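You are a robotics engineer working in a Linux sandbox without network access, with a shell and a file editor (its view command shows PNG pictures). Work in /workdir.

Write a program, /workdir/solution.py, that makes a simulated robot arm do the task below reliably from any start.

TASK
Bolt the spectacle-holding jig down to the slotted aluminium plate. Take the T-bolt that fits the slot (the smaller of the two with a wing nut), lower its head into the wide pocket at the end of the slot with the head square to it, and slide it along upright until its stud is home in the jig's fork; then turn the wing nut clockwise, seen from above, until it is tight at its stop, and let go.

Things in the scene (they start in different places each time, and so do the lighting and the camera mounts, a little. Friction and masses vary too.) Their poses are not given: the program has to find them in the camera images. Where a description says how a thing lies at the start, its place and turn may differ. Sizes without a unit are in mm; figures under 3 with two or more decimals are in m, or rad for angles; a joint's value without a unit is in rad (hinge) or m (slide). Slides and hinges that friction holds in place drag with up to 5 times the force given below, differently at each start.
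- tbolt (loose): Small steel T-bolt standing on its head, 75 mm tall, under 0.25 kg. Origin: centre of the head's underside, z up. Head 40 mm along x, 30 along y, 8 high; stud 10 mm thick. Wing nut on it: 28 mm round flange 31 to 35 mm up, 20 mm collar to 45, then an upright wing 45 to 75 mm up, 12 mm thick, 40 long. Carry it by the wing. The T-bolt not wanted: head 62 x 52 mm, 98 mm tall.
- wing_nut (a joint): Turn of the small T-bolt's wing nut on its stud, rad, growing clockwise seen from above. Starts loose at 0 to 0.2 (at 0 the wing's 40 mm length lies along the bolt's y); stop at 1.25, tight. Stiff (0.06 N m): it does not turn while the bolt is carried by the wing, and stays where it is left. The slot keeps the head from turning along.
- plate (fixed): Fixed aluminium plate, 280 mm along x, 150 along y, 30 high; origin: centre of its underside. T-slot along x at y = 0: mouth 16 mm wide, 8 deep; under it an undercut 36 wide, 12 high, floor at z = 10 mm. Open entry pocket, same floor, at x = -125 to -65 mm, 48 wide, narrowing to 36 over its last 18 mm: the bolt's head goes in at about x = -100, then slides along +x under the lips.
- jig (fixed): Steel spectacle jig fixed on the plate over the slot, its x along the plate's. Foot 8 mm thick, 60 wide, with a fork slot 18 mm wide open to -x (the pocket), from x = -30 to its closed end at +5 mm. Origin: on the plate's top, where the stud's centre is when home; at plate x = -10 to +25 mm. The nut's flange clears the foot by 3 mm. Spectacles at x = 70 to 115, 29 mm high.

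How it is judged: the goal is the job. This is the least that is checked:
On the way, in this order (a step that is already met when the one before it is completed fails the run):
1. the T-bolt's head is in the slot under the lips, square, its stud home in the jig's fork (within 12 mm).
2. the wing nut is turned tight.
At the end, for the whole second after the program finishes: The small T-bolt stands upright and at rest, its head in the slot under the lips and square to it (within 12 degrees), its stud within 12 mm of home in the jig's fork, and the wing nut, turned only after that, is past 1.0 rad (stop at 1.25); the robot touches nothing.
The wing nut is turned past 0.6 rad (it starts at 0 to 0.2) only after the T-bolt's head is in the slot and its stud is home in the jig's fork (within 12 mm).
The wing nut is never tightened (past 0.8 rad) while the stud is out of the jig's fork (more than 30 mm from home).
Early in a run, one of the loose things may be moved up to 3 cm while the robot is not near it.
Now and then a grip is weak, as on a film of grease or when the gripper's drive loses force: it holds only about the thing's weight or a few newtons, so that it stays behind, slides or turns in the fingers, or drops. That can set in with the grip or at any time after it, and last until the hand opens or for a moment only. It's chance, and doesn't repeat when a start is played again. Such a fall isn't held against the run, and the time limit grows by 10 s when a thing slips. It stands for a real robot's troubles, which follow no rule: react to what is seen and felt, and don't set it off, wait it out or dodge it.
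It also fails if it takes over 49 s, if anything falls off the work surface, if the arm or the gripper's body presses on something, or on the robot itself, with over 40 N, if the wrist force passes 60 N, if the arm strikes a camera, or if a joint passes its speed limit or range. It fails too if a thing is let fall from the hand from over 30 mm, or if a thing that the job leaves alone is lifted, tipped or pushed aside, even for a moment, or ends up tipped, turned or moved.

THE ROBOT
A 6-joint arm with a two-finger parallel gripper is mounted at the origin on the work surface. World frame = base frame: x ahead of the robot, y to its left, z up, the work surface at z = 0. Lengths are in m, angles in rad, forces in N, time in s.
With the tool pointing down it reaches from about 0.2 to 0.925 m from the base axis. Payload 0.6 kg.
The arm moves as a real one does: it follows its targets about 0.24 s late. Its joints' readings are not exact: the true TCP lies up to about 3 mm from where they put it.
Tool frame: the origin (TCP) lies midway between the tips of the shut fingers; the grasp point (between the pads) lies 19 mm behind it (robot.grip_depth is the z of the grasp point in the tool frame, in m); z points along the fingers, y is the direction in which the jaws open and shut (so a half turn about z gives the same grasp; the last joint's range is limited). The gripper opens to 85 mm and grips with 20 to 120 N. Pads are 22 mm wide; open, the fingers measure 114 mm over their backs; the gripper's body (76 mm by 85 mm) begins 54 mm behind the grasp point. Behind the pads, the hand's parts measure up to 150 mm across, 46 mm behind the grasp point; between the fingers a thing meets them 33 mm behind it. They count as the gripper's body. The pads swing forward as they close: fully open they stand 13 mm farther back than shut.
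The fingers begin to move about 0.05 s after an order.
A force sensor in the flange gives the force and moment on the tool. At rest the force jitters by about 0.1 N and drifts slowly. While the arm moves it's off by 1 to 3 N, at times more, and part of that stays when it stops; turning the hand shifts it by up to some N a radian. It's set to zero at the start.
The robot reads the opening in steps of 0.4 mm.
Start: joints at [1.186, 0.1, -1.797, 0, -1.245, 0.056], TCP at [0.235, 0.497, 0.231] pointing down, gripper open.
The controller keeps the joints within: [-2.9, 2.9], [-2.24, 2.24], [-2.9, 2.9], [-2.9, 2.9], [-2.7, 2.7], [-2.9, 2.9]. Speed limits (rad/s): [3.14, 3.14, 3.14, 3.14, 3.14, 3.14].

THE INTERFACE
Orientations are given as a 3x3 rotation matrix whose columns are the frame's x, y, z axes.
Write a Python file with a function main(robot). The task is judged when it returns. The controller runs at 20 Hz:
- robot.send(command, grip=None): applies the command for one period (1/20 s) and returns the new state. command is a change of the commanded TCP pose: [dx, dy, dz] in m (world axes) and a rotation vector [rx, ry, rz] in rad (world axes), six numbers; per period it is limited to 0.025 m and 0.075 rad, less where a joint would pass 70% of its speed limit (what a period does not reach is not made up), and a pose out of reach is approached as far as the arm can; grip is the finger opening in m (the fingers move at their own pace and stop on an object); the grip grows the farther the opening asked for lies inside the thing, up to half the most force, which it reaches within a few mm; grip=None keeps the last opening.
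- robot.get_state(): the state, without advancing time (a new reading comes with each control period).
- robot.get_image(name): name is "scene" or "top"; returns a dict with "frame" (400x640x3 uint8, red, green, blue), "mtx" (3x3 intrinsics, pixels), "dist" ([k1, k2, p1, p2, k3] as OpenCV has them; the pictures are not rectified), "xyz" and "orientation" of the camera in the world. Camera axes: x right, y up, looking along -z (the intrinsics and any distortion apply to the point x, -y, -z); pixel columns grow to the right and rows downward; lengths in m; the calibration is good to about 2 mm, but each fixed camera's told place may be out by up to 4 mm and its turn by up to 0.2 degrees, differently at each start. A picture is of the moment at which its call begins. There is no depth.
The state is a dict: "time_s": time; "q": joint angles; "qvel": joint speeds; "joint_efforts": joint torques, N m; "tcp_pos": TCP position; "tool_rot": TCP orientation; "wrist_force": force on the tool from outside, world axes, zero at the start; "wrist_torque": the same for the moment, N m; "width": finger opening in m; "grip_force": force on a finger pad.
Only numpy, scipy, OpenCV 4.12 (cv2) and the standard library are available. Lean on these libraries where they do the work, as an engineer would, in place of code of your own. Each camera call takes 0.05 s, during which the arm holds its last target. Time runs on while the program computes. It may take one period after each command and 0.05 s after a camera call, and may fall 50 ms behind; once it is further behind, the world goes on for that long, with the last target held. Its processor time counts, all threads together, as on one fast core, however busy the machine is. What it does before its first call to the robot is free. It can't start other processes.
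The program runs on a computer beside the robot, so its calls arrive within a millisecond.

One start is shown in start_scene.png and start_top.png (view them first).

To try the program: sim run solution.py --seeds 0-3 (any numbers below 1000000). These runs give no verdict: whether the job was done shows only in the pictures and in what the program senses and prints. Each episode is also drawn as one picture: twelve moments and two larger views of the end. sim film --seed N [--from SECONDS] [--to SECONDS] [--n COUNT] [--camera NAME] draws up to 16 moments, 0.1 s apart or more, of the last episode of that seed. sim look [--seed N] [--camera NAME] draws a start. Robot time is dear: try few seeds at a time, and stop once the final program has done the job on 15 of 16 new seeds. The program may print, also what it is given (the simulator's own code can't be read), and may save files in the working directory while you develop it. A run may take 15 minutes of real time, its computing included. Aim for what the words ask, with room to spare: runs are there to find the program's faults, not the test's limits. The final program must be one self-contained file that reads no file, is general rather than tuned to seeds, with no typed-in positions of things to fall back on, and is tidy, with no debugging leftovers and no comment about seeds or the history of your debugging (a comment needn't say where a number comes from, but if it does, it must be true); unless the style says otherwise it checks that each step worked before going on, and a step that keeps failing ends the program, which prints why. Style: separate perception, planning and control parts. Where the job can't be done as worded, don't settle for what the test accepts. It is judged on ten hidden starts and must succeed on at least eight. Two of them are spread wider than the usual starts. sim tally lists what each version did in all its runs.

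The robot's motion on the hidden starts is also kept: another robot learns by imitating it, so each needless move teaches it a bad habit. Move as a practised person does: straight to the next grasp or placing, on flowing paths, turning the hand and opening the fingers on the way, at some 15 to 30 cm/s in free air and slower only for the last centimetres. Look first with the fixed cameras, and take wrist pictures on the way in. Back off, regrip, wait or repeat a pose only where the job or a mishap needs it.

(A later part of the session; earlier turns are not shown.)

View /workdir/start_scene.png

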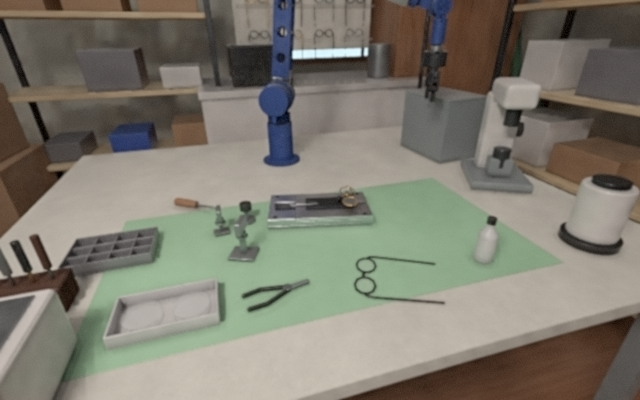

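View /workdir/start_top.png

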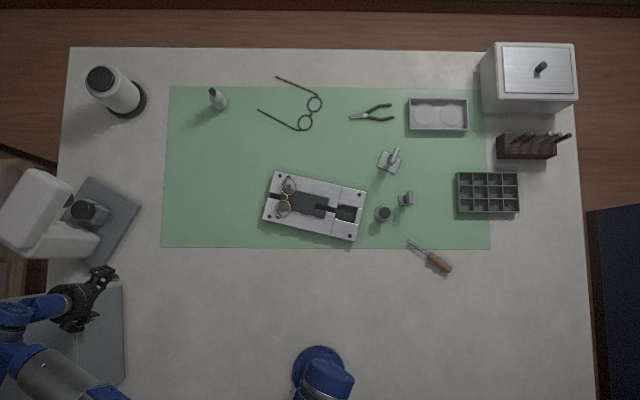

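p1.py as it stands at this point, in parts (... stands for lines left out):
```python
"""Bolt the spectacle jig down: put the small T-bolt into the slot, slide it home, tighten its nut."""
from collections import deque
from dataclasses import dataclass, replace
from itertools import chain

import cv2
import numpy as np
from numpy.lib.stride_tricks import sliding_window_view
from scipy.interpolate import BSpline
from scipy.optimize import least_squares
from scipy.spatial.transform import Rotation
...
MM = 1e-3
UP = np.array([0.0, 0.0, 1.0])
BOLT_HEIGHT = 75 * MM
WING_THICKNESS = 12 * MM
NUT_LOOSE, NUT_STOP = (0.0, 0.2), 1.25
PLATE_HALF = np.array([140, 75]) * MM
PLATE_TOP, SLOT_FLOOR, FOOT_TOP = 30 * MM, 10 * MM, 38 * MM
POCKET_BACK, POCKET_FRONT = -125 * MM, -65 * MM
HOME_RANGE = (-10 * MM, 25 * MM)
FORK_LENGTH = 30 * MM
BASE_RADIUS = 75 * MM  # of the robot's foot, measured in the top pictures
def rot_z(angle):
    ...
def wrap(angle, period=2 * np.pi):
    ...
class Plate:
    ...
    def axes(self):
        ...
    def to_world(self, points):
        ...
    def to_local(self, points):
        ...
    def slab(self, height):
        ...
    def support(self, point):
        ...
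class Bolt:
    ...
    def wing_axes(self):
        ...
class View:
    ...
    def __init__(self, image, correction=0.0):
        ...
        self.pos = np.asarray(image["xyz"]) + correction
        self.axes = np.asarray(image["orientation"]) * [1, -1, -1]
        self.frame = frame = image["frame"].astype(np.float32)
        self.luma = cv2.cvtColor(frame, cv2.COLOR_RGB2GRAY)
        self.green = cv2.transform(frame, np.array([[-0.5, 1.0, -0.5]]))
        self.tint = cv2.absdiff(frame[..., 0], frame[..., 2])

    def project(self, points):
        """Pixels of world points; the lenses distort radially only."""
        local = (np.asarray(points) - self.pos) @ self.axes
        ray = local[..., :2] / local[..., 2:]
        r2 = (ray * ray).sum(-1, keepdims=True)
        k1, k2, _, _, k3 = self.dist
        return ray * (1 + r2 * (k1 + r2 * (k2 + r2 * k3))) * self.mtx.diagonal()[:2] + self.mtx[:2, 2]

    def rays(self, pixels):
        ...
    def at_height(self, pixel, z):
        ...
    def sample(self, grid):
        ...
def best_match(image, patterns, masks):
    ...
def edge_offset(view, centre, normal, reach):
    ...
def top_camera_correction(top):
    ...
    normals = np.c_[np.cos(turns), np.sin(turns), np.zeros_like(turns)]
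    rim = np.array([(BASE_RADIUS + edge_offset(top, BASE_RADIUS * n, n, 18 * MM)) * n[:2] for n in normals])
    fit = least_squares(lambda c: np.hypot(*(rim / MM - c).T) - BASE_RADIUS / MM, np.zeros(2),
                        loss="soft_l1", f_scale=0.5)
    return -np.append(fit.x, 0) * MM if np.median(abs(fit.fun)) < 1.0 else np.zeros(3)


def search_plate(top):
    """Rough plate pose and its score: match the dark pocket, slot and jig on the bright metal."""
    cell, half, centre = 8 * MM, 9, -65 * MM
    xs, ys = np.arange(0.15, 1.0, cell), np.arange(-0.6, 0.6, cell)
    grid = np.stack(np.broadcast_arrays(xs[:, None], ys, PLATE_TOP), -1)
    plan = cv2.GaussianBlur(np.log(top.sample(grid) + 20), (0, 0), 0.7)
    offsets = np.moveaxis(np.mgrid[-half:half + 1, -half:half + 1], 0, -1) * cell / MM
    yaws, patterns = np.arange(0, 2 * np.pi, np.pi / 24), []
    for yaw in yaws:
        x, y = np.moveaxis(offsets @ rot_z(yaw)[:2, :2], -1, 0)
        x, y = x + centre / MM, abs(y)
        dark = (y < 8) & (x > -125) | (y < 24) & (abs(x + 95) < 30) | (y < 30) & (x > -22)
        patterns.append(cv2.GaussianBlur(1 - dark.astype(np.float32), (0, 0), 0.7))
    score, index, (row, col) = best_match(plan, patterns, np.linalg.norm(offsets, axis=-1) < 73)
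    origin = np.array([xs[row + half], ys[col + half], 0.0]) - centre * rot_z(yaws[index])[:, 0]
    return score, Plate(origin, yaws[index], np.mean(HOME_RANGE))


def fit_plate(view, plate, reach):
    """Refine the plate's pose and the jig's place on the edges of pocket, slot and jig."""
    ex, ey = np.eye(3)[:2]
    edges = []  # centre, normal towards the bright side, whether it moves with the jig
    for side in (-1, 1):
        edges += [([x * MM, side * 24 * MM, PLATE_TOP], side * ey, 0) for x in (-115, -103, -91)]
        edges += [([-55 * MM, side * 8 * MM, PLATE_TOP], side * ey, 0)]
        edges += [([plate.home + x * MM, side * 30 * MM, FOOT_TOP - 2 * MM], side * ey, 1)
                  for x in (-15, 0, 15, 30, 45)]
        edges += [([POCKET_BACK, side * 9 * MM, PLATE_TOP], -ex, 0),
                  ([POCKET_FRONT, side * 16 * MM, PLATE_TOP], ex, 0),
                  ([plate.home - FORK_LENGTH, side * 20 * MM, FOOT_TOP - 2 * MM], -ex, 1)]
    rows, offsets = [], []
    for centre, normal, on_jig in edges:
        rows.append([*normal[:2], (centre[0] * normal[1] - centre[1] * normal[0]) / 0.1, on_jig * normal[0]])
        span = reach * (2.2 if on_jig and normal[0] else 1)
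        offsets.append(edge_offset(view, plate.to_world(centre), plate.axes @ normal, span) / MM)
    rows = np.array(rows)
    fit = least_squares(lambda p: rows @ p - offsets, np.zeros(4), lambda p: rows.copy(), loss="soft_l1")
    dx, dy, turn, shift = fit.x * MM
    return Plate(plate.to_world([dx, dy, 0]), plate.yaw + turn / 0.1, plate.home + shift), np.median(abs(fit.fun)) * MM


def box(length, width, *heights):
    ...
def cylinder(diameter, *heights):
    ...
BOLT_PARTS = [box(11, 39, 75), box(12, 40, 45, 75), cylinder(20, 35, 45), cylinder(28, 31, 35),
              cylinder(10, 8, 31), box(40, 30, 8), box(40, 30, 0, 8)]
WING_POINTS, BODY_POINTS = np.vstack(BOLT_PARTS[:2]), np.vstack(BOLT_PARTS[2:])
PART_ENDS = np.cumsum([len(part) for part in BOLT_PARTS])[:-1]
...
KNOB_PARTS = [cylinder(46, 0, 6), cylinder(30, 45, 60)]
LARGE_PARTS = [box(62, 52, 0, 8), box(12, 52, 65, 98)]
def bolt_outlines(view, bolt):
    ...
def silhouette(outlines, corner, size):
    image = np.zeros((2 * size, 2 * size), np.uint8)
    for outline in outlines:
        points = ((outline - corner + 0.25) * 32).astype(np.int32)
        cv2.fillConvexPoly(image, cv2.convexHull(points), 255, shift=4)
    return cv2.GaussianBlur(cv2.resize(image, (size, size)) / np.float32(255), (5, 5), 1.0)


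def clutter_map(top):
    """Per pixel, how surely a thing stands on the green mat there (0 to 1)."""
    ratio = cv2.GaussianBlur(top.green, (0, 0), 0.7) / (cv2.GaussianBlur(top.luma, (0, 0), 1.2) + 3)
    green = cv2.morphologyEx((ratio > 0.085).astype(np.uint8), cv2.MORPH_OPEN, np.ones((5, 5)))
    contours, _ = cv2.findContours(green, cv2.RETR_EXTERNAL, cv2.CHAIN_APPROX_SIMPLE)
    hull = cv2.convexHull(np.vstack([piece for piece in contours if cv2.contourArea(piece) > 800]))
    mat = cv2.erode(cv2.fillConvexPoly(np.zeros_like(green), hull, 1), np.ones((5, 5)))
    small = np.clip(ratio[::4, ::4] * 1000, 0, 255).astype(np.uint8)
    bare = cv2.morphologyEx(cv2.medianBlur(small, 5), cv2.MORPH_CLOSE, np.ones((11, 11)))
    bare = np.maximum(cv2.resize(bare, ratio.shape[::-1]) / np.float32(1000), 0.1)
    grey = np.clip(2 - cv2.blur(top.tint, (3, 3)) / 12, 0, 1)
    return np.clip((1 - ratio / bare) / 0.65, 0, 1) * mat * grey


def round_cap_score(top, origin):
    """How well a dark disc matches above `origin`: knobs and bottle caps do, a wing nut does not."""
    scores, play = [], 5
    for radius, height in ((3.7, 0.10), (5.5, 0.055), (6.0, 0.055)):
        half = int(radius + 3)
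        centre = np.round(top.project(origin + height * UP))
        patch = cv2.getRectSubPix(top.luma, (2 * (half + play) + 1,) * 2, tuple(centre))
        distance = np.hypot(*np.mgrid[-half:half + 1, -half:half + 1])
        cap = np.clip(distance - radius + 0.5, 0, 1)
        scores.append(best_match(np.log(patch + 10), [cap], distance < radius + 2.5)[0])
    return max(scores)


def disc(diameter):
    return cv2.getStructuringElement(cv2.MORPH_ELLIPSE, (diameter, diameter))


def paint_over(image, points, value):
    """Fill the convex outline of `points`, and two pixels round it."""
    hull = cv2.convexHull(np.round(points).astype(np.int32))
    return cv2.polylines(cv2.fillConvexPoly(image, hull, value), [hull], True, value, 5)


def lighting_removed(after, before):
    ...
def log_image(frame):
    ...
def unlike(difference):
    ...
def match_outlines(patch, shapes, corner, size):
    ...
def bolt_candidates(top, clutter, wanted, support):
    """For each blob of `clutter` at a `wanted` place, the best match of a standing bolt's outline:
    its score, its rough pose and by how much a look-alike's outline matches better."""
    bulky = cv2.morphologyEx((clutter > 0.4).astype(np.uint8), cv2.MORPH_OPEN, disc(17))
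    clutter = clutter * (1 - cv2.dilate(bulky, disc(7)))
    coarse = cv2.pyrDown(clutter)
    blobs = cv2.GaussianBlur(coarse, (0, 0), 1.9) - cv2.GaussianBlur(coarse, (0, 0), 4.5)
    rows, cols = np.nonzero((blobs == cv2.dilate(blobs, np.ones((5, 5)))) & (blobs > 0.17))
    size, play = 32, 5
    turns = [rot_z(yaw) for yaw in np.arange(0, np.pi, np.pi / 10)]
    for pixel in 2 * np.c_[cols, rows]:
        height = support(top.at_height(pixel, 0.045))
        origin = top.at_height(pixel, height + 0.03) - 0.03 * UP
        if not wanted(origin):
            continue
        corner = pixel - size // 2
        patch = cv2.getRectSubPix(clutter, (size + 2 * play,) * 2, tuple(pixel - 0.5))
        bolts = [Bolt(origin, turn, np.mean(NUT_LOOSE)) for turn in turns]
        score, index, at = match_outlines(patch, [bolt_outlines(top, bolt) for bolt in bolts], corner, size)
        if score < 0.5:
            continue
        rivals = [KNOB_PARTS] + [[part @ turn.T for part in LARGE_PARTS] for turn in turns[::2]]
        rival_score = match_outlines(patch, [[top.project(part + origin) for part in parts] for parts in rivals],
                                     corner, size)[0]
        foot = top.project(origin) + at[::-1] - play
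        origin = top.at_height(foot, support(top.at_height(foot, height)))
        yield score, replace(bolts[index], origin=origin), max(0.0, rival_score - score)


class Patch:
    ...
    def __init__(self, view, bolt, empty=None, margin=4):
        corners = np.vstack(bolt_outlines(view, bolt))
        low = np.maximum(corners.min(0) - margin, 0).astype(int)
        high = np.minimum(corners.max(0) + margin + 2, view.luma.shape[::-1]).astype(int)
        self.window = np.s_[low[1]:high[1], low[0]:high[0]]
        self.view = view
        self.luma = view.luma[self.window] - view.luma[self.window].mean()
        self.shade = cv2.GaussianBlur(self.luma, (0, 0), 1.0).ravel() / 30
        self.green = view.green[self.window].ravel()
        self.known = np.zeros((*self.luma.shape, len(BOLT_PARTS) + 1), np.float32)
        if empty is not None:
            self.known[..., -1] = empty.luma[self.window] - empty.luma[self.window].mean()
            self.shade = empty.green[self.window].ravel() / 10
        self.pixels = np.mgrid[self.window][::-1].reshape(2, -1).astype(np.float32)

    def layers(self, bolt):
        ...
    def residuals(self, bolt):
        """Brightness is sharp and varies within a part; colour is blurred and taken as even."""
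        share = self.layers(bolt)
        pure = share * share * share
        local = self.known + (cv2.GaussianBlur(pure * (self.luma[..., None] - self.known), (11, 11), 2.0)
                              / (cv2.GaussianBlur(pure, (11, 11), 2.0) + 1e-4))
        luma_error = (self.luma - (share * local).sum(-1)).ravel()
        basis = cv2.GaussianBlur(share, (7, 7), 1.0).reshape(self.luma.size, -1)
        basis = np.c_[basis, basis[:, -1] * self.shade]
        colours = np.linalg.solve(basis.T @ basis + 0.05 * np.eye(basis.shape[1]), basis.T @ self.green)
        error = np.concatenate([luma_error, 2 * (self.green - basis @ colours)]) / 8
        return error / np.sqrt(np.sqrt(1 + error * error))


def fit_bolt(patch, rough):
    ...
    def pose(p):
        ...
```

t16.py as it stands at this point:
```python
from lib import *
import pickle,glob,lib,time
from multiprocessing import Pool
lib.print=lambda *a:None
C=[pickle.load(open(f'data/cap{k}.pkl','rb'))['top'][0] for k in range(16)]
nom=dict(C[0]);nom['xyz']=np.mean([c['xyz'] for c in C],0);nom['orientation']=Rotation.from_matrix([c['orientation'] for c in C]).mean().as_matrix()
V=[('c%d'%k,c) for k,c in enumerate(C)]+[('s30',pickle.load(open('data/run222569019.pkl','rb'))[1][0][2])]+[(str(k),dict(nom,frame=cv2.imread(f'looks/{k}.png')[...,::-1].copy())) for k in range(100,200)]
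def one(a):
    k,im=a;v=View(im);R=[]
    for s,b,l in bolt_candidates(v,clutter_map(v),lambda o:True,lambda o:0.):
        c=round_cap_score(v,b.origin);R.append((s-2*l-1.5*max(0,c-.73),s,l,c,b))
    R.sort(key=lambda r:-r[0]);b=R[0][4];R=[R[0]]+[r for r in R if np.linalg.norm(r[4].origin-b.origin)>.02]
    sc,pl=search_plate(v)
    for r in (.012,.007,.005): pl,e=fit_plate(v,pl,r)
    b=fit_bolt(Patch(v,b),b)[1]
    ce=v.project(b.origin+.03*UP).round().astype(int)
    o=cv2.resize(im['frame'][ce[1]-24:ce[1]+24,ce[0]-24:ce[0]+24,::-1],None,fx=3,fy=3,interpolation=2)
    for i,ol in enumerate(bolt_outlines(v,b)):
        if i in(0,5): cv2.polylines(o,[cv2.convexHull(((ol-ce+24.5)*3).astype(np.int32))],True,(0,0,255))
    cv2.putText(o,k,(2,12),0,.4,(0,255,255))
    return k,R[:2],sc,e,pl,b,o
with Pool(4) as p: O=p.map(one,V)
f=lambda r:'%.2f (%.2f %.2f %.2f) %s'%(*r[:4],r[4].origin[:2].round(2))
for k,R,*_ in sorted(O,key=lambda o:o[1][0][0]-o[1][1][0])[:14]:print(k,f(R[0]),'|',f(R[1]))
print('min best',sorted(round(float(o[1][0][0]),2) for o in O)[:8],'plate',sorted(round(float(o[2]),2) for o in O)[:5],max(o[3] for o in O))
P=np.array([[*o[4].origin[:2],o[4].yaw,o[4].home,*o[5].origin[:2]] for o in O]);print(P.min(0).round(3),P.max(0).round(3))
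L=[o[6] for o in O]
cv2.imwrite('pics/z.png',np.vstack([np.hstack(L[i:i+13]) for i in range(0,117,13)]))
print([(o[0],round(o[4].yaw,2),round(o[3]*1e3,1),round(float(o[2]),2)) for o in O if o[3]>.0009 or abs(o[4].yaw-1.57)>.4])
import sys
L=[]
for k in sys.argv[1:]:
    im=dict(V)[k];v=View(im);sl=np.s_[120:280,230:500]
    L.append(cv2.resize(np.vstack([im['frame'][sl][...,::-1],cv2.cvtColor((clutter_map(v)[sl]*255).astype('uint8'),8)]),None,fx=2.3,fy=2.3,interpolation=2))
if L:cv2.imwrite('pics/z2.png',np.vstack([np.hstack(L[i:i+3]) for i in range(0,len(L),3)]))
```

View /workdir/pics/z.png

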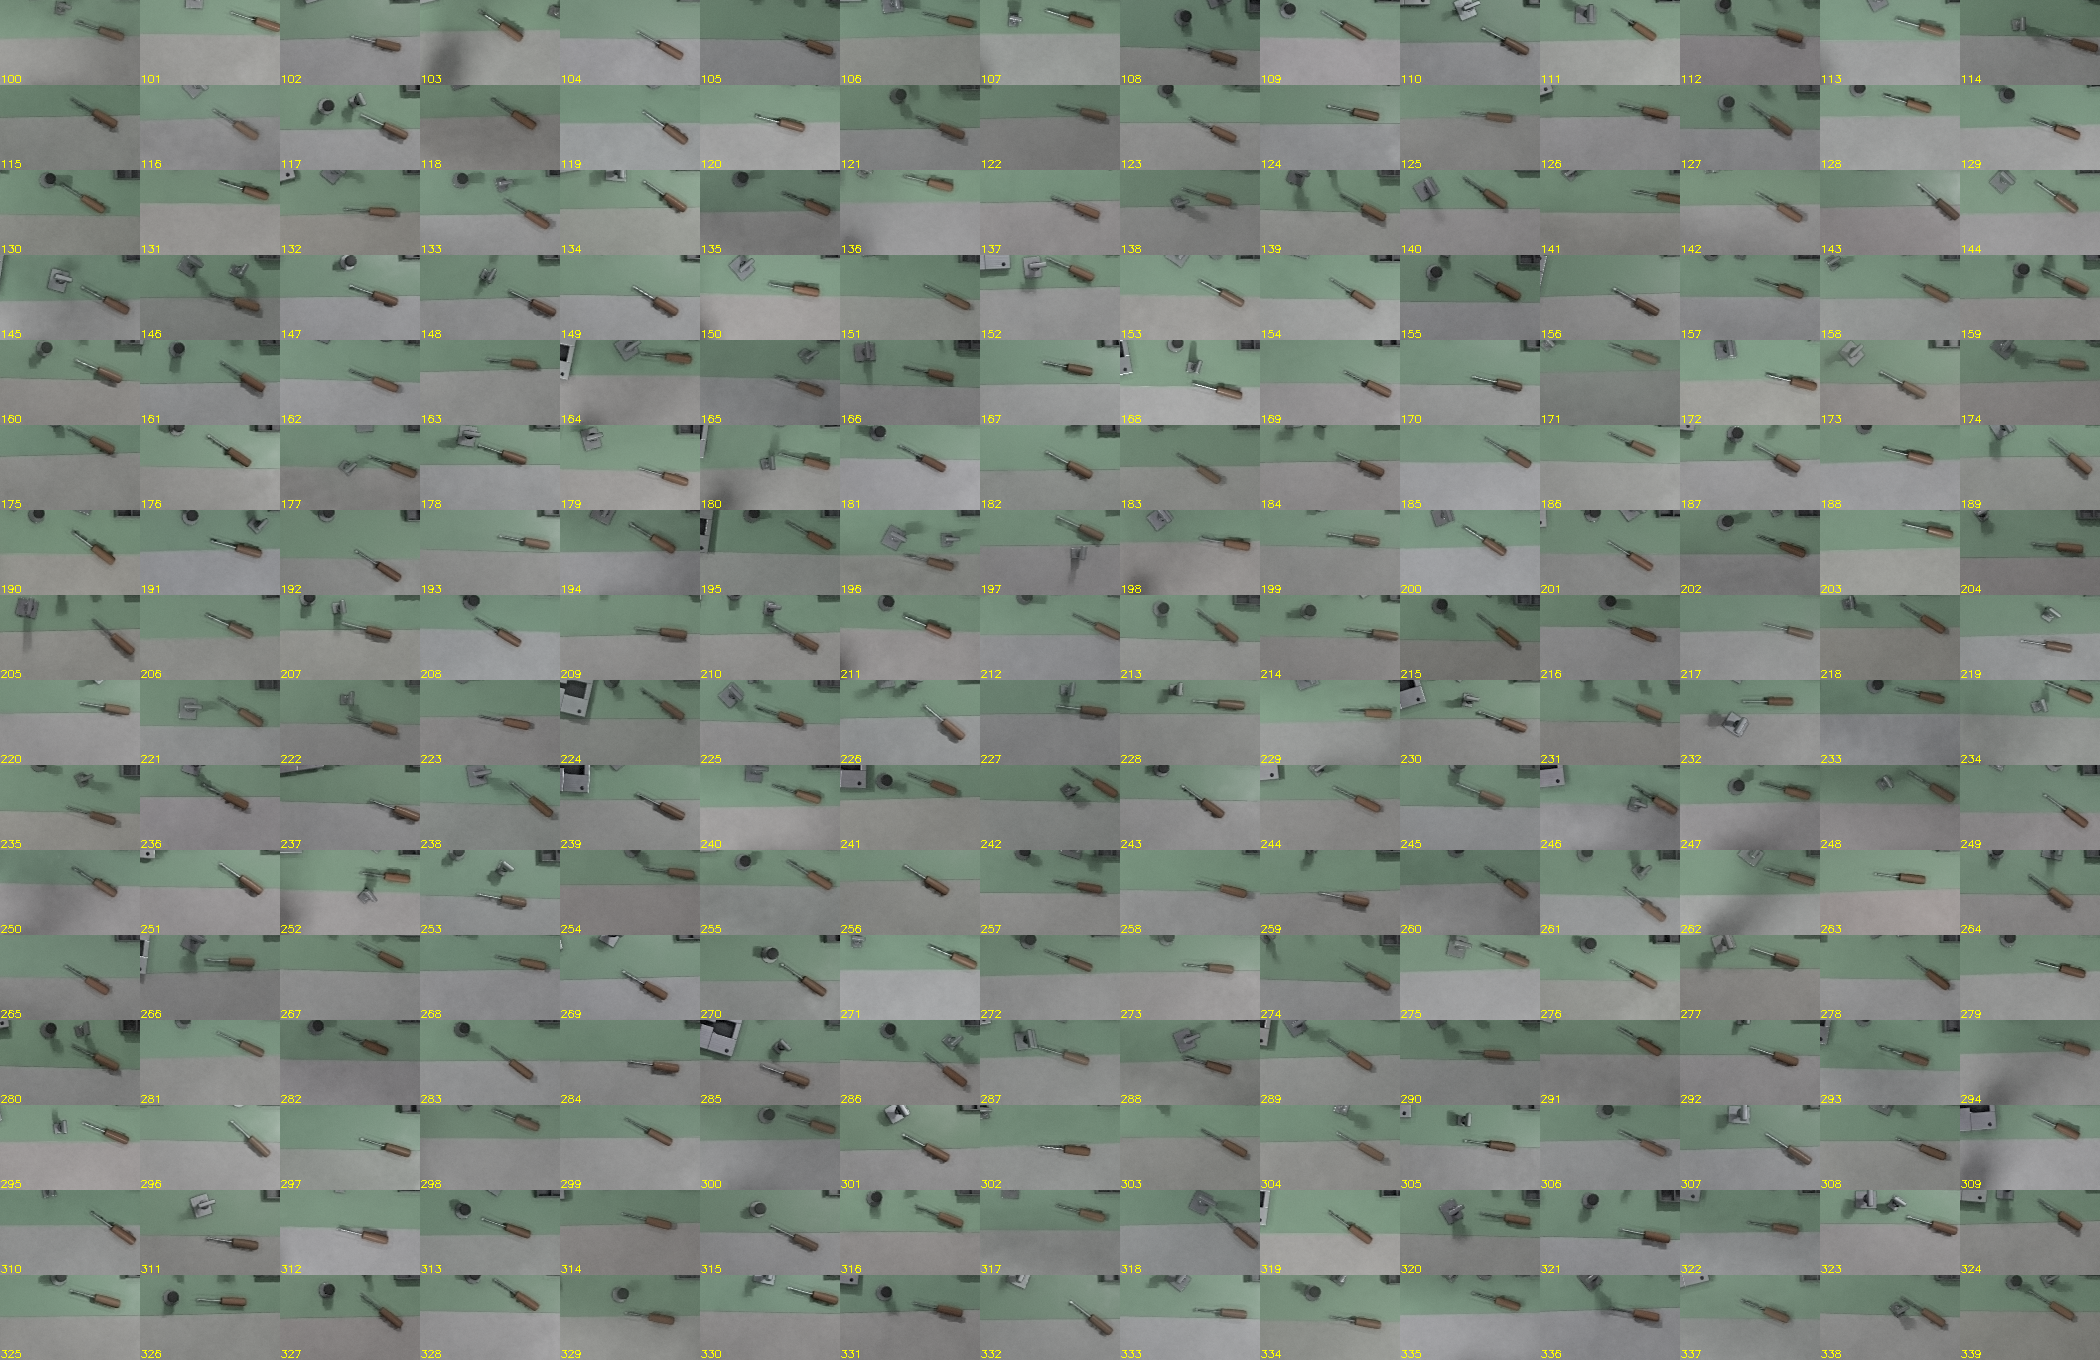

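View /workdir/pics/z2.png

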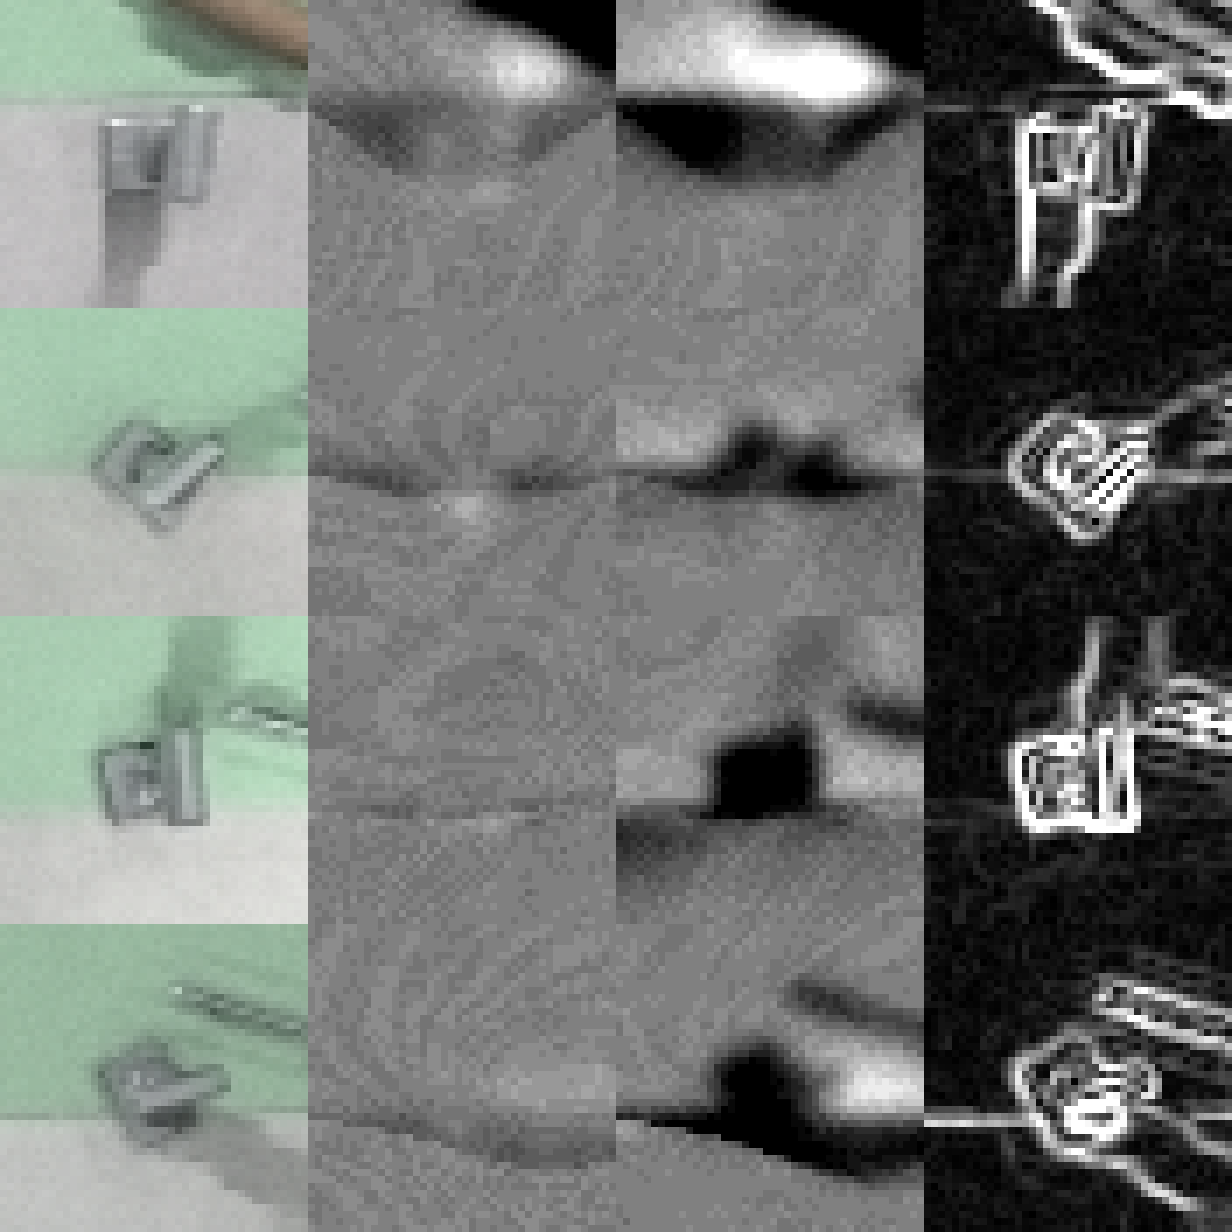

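```bash
cd /workdir; python3 - <<'E'
def sub(a,b,new):
    global s
    i=s.index(a); j=s.index(b,i) if b else len(s); s=s[:i]+new+s[j:]
def rep(a,b):
    global s
    assert a in s,a
    s=s.replace(a,b)
s=open('p1.py').read()
rep('''    bulky = cv2.morphologyEx((clutter > 0.4).astype(np.uint8), cv2.MORPH_OPEN, disc(17))
    clutter = clutter * (1 - cv2.dilate(bulky, disc(7)))
''','')
sub('def search_plate','def fit_plate','''def search_plate(top):
    """Score and rough pose of the plate: match its dark pocket, slot and jig on the bright metal."""
    cell, half, centre = 10 * MM, 12, -35 * MM
    xs, ys = np.arange(0.1, 1.0, cell), np.arange(-0.55, 0.55, cell)
    grid = np.stack(np.broadcast_arrays(xs[:, None], ys, PLATE_TOP), -1)
    plan = cv2.GaussianBlur(np.log(top.sample(grid) + 20), (0, 0), 0.7)
    offsets = np.moveaxis(np.mgrid[-half:half + 1, -half:half + 1], 0, -1) * cell / MM
    yaws, patterns, masks = np.arange(0, 2 * np.pi, np.pi / 24), [], []
    for yaw in yaws:
        x, y = np.moveaxis(offsets @ rot_z(yaw)[:2, :2], -1, 0)
        x, y = x + centre / MM, abs(y)
        dark = (y < 8) & (x > -125) | (y < 24) & (abs(x + 95) < 30) | (y < 30) & (x > -22)
        patterns.append(cv2.GaussianBlur(1 - dark.astype(np.float32), (0, 0), 0.7))
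        masks.append((x > -138) & (x < 68) & (y < 65))
    score, index, (row, col) = best_match(plan, patterns, masks)
    origin = np.array([xs[row + half], ys[col + half], 0.0]) - centre * rot_z(yaws[index])[:, 0]
    return score, Plate(origin, yaws[index], np.mean(HOME_RANGE))


''')
i=s.index('def disc');j=s.index('def paint_over');d=s[i:j];s=s[:i]+s[j:]
sub('def clutter_map','def round_cap',d+'''def clutter_map(top):
    """Per pixel, how surely a grey thing stands there (0 to 1). On the green mat its lack of
    colour tells; on the grey table next to the mat, its dense edges do."""
    small = np.clip(top.greenness[::4, ::4] * 1000, 0, 255).astype(np.uint8)
    bare = cv2.morphologyEx(cv2.medianBlur(small, 5), cv2.MORPH_CLOSE, np.ones((11, 11)))
    bare = np.maximum(cv2.resize(bare, top.luma.shape[::-1]) / np.float32(1000), 0.1)
    colourless = np.clip((1 - top.greenness / bare) / 0.65, 0, 1)
    edges = cv2.morphologyEx(np.log(top.luma + 20), cv2.MORPH_GRADIENT, disc(3))
    dense = cv2.morphologyEx(np.clip((edges - 0.06) / 0.08, 0, 1), cv2.MORPH_CLOSE, disc(3))
    dense = cv2.blur(cv2.erode(cv2.morphologyEx(dense, cv2.MORPH_OPEN, disc(7)), disc(3)), (3, 3))
    near_mat = cv2.dilate(top.mat, np.ones((71, 71)))
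    grey = np.clip(2 - cv2.blur(top.tint, (3, 3)) / 12, 0, 1)
    return np.where(cv2.erode(top.mat, np.ones((5, 5))), colourless, dense * near_mat) * grey


''')
rep('''    def project(self''','''    @cached_property
    def greenness(self):
        return cv2.GaussianBlur(self.green, (0, 0), 0.7) / (cv2.GaussianBlur(self.luma, (0, 0), 1.2) + 3)

    @cached_property
    def mat(self):
        """Mask of the green mat, with all that stands on it."""
        green = cv2.morphologyEx((self.greenness > 0.085).astype(np.uint8), cv2.MORPH_OPEN, np.ones((5, 5)))
        pieces, _ = cv2.findContours(green, cv2.RETR_EXTERNAL, cv2.CHAIN_APPROX_SIMPLE)
        hull = cv2.convexHull(np.vstack([piece for piece in pieces if cv2.contourArea(piece) > 800]))
        return cv2.fillConvexPoly(np.zeros_like(green), hull, 1)

    def project(self''')
rep("from itertools","from functools import cached_property\nfrom itertools")
rep('''        self.shade = cv2.GaussianBlur(self.luma, (0, 0), 1.0).ravel() / 30
''','''        mat = cv2.GaussianBlur(np.float32(view.mat[self.window]), (0, 0), 1.0)
        self.ground = np.c_[mat.ravel(), (mat * cv2.GaussianBlur(self.luma, (0, 0), 1.0)).ravel() / 30]
''')
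rep("self.shade = empty.green[self.window].ravel() / 10","self.ground = empty.green[self.window].reshape(-1, 1) / 10")
rep("basis[:, -1] * self.shade","basis[:, -1:] * self.ground")
open('p1.py','w').write(s)
E
cat p1.py p2.py > lib.py; python3 - <<'E'
s=open('t16.py').read()
s=s.replace("range(100,200)","range(100,340)").replace("bolt_candidates(v,clutter_map(v),","bolt_candidates(v,cl,").replace("v=View(im);R=[]","v=View(im);R=[];cl=clutter_map(v);cl=cl*(1-cv2.dilate(cv2.morphologyEx((cl>.4).astype('u1'),cv2.MORPH_OPEN,disc(17)),disc(7)))")
s=s.replace("L=[o[6] for o in O]","L=[o[6] for o in sorted(O,key=lambda o:o[1][0][0]-o[1][1][0])]").replace("range(0,117,13)","range(0,39,13)").replace("[:14]","[:22]").replace("120:280,230:500","130:290,230:500")
open('t16.py','w').write(s)
E
OMP_NUM_THREADS=1 python3 t16.py 197 177 180 138 246 252 338 232 134 | sed 's/np.float64//g'
```

View /workdir/pics/z.png

View /workdir/pics/z2.png

```text
197 0.75 (0.83 0.04 0.49) [ 0.34 -0.34] | 0.69 (0.69 0.00 0.45) [ 0.69 -0.62]
224 0.89 (0.89 0.00 0.61) [ 0.63 -0.13] | 0.81 (0.91 0.02 0.77) [ 0.47 -0.2 ]
315 0.78 (0.78 0.00 0.65) [ 0.58 -0.33] | 0.69 (0.69 0.00 0.52) [ 0.67 -0.6 ]
235 0.92 (0.92 0.00 0.68) [ 0.42 -0.29] | 0.82 (0.82 0.00 0.40) [0.8  0.52]
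252 0.80 (0.80 0.00 0.40) [ 0.33 -0.31] | 0.70 (0.92 0.00 0.88) [0.81 0.36]
242 0.88 (0.88 0.00 0.55) [ 0.39 -0.31] | 0.77 (0.90 0.03 0.78) [ 0.62 -0.18]
330 0.73 (0.73 0.00 0.52) [ 0.58 -0.34] | 0.62 (0.62 0.00 0.20) [ 0.94 -0.6 ]
253 0.86 (0.86 0.00 0.60) [ 0.41 -0.3 ] | 0.74 (0.92 0.00 0.85) [0.77 0.33]
273 0.82 (0.82 0.00 0.54) [ 0.65 -0.31] | 0.69 (0.69 0.00 0.66) [ 0.49 -0.54]
134 0.80 (0.80 0.00 0.54) [ 0.54 -0.31] | 0.67 (0.67 0.00 0.42) [ 0.54 -0.09]
270 0.83 (0.83 0.00 0.40) [ 0.53 -0.34] | 0.70 (0.92 0.00 0.88) [0.78 0.32]
199 0.89 (0.89 0.00 0.59) [ 0.66 -0.32] | 0.76 (0.76 0.00 0.50) [ 0.63 -0.61]
140 0.93 (0.93 0.00 0.49) [ 0.62 -0.21] | 0.80 (0.86 0.00 0.77) [0.78 0.35]
247 0.89 (0.89 0.00 0.66) [ 0.68 -0.2 ] | 0.76 (0.76 0.00 0.55) [0.47 0.55]
329 0.91 (0.91 0.00 0.57) [ 0.68 -0.12] | 0.78 (0.78 0.00 0.51) [ 0.47 -0.55]
114 0.98 (0.98 0.00 0.54) [ 0.39 -0.23] | 0.84 (0.88 0.00 0.76) [0.79 0.36]
138 0.86 (0.91 0.02 0.66) [ 0.36 -0.22] | 0.72 (0.72 0.00 0.47) [0.8  0.55]
272 0.84 (0.84 0.00 0.50) [ 0.56 -0.31] | 0.70 (0.71 0.01 0.36) [ 0.83 -0.56]
c15 0.80 (0.80 0.00 0.49) [ 0.5  -0.28] | 0.66 (0.92 0.00 0.90) [0.78 0.33]
269 0.85 (0.85 0.00 0.54) [ 0.54 -0.26] | 0.71 (0.71 0.00 0.56) [ 0.33 -0.28]
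290 0.91 (0.91 0.00 0.61) [ 0.57 -0.29] | 0.77 (0.77 0.00 0.65) [0.82 0.36]
267 0.94 (0.94 0.00 0.49) [ 0.6  -0.29] | 0.79 (0.79 0.00 0.47) [0.85 0.39]
min best [0.73, 0.75, 0.78, 0.8, 0.8, 0.8, 0.8, 0.81] plate [0.77, 0.81, 0.82, 0.82, 0.83] 0.001841447939971401
[ 0.399 -0.334  1.261 -0.012  0.332 -0.457] [ 0.692  0.294  4.614  0.034  0.726 -0.061]
[('105', (1.57), (1.2), 0.83), ('110', (1.58), (1.1), 0.88), ('114', (1.69), (1.5), 0.85), ('116', (1.88), (1.0), 0.97), ('142', (1.87), (1.1), 0.95), ('174', (4.61), (1.8), 0.85), ('199', (1.34), (0.9), 0.97), ('208', (1.56), (1.3), 0.92), ('228', (1.44), (1.1), 0.92), ('231', (1.53), (1.0), 0.92), ('236', (1.72), (0.9), 0.82), ('238', (1.6), (1.0), 0.91), ('275', (1.32), (0.9), 0.94), ('296', (1.34), (0.9), 0.96), ('308', (4.58), (1.6), 0.77), ('318', (1.36), (1.0), 0.86)]
```

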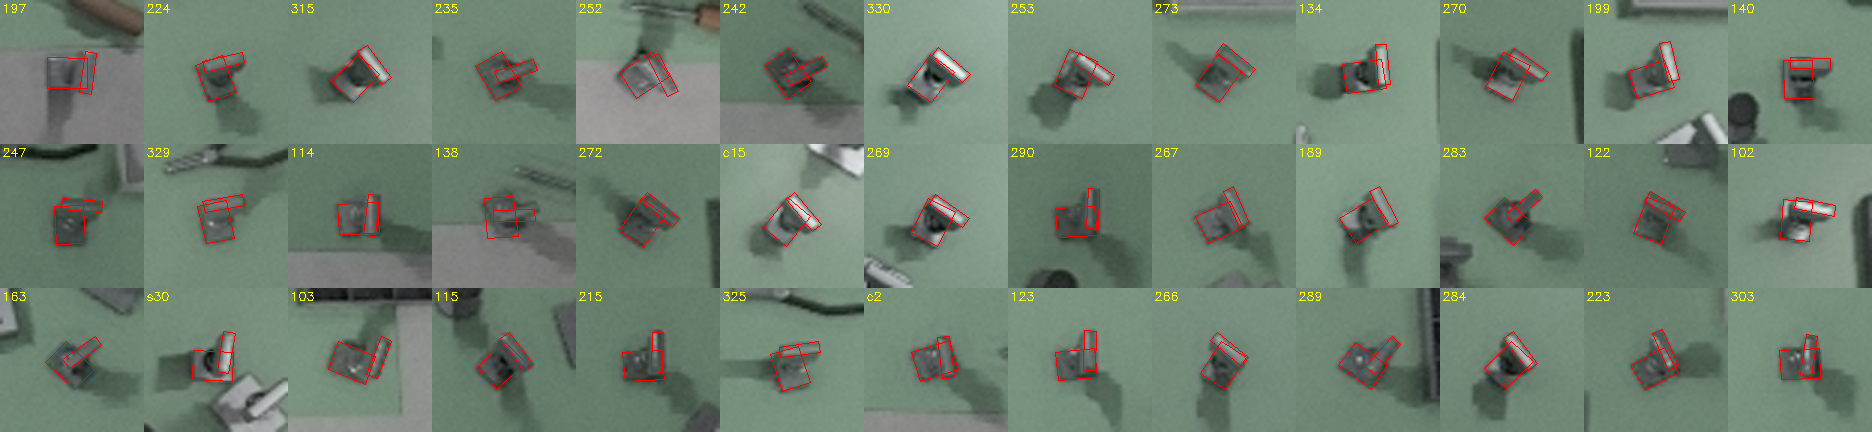

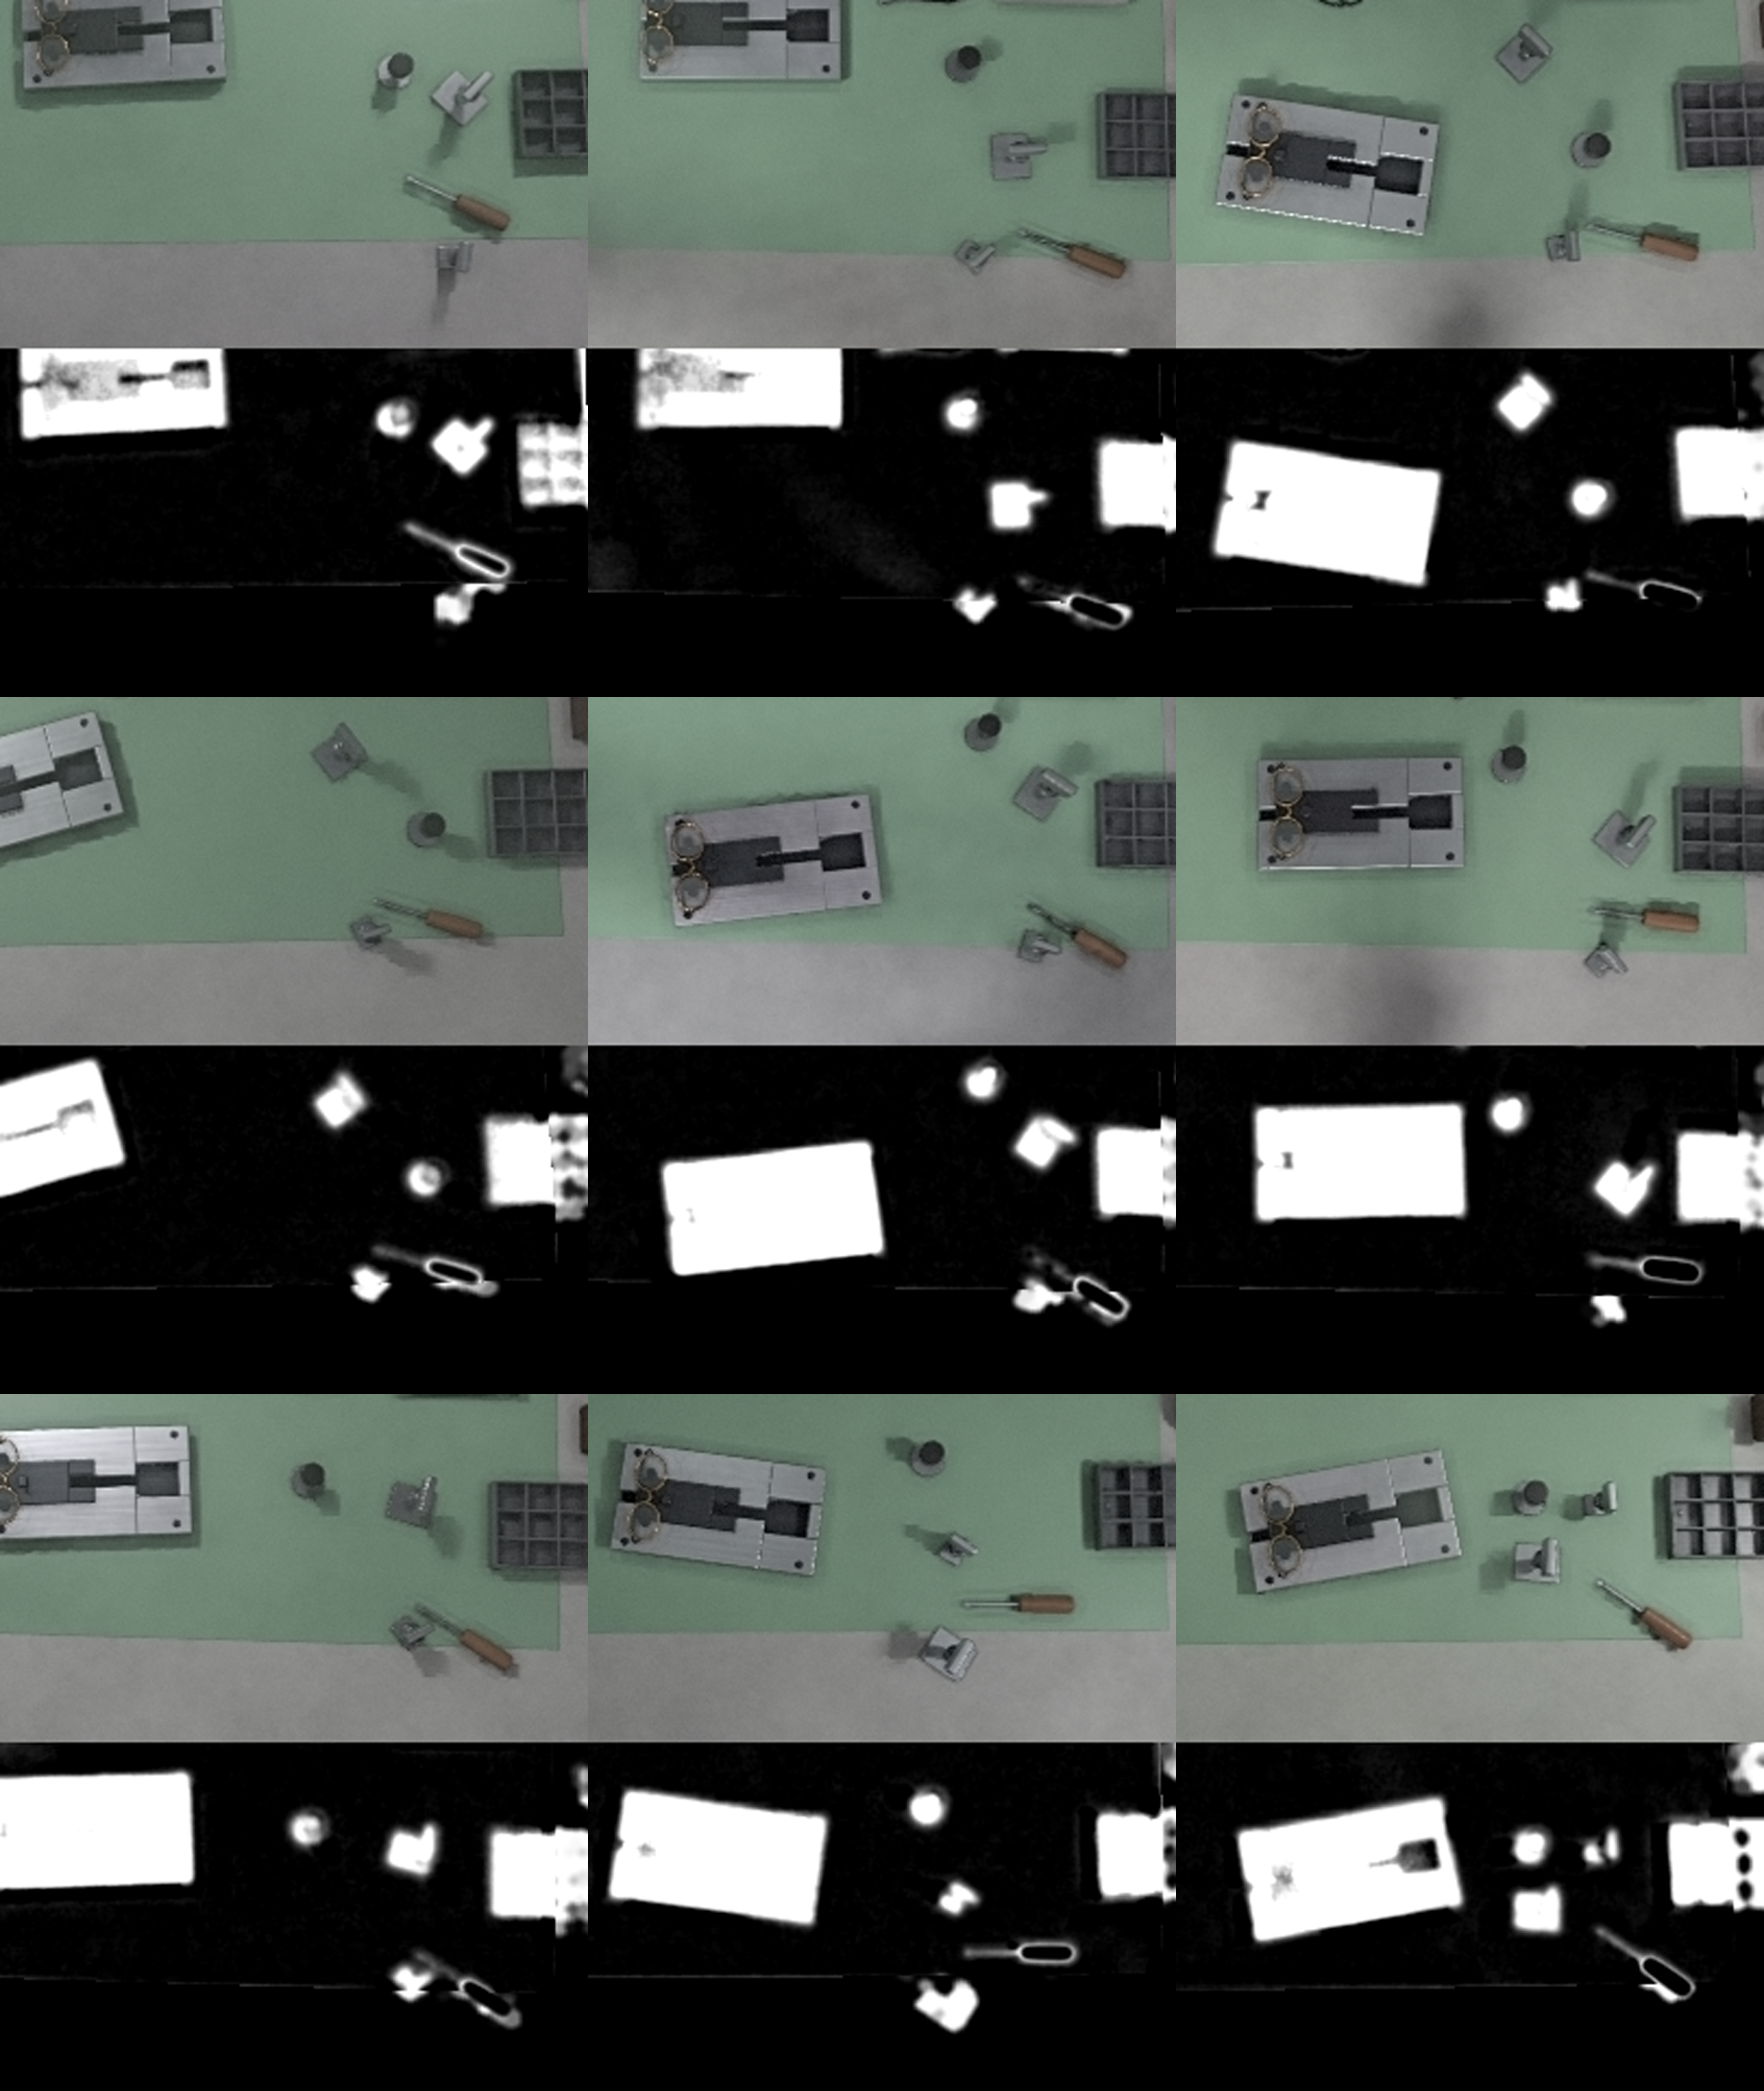

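```bash
cd /workdir; cat > t17.py <<'E'
exec(open('t16.py').read().split('def one')[0])
def one(a):
    k,im=a;v=View(im);R=[];cl=clutter_map(v);cl=cl*(1-cv2.dilate(cv2.morphologyEx((cl>.4).astype('u1'),cv2.MORPH_OPEN,disc(17)),disc(7)))
    for s,b,l in bolt_candidates(v,cl,lambda o:True,lambda o:0.):
        c=round_cap_score(v,b.origin);R.append((s-2*l-1.5*max(0,c-.73),b))
    R.sort(key=lambda r:-r[0]);b=R[0][1];R=[R[0]]+[r for r in R if np.linalg.norm(r[1].origin-b.origin)>.02]
    out=[]
    for s,b in R[:3]:
        if s<.6: continue
        p=Patch(v,b);c,f=fit_bolt(p,b);null=.5*(p.residuals(replace(b,origin=b.origin+[0,.2,0]))**2).sum()
        out.append((k,b is R[0][1],s,c/null,f.origin))
    return out
with Pool(4) as p: O=sum(p.map(one,V),[])
for t in (True,False):
    A=[o for o in O if o[1]==t];print(t,np.percentile([o[3] for o in A],[0,5,25,50,75,95,100]).round(2))
    for o in sorted(A,key=lambda o:(o[2]-o[3])*(1 if t else -1))[:9]:print('  ',o[0],'%.2f %.2f'%o[2:4],o[4][:2].round(2))
cv2.imwrite('pics/z.png',np.vstack([np.hstack([cv2.resize(cv2.imread(f'looks/{k}.png')[110:250,190:380],None,fx=3,fy=3,interpolation=2) for k in ks]) for ks in((174,308,114),(105,208,236))]))
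E
OMP_NUM_THREADS=1 python3 t17.py
```

View /workdir/pics/z.png

```text
True [0.32 0.37 0.4  0.43 0.47 0.54 0.91]
   252 0.80 0.91 [ 0.33 -0.31]
   197 0.75 0.82 [ 0.34 -0.34]
   s30 0.81 0.66 [ 0.55 -0.24]
   138 0.86 0.68 [ 0.37 -0.22]
   103 0.82 0.58 [ 0.43 -0.46]
   246 0.91 0.66 [ 0.35 -0.33]
   338 0.89 0.64 [ 0.36 -0.28]
   273 0.82 0.53 [ 0.65 -0.3 ]
   272 0.84 0.54 [ 0.57 -0.3 ]
False [0.28 0.35 0.61 0.82 0.92 0.98 1.11]
   261 0.72 0.28 [0.76 0.31]
   302 0.72 0.28 [0.75 0.39]
   319 0.73 0.31 [0.76 0.31]
   201 0.72 0.31 [0.76 0.32]
   128 0.70 0.29 [0.8  0.32]
   111 0.72 0.32 [0.76 0.32]
   295 0.72 0.31 [0.77 0.3 ]
   281 0.72 0.32 [0.8  0.36]
   293 0.70 0.31 [0.81 0.36]
```

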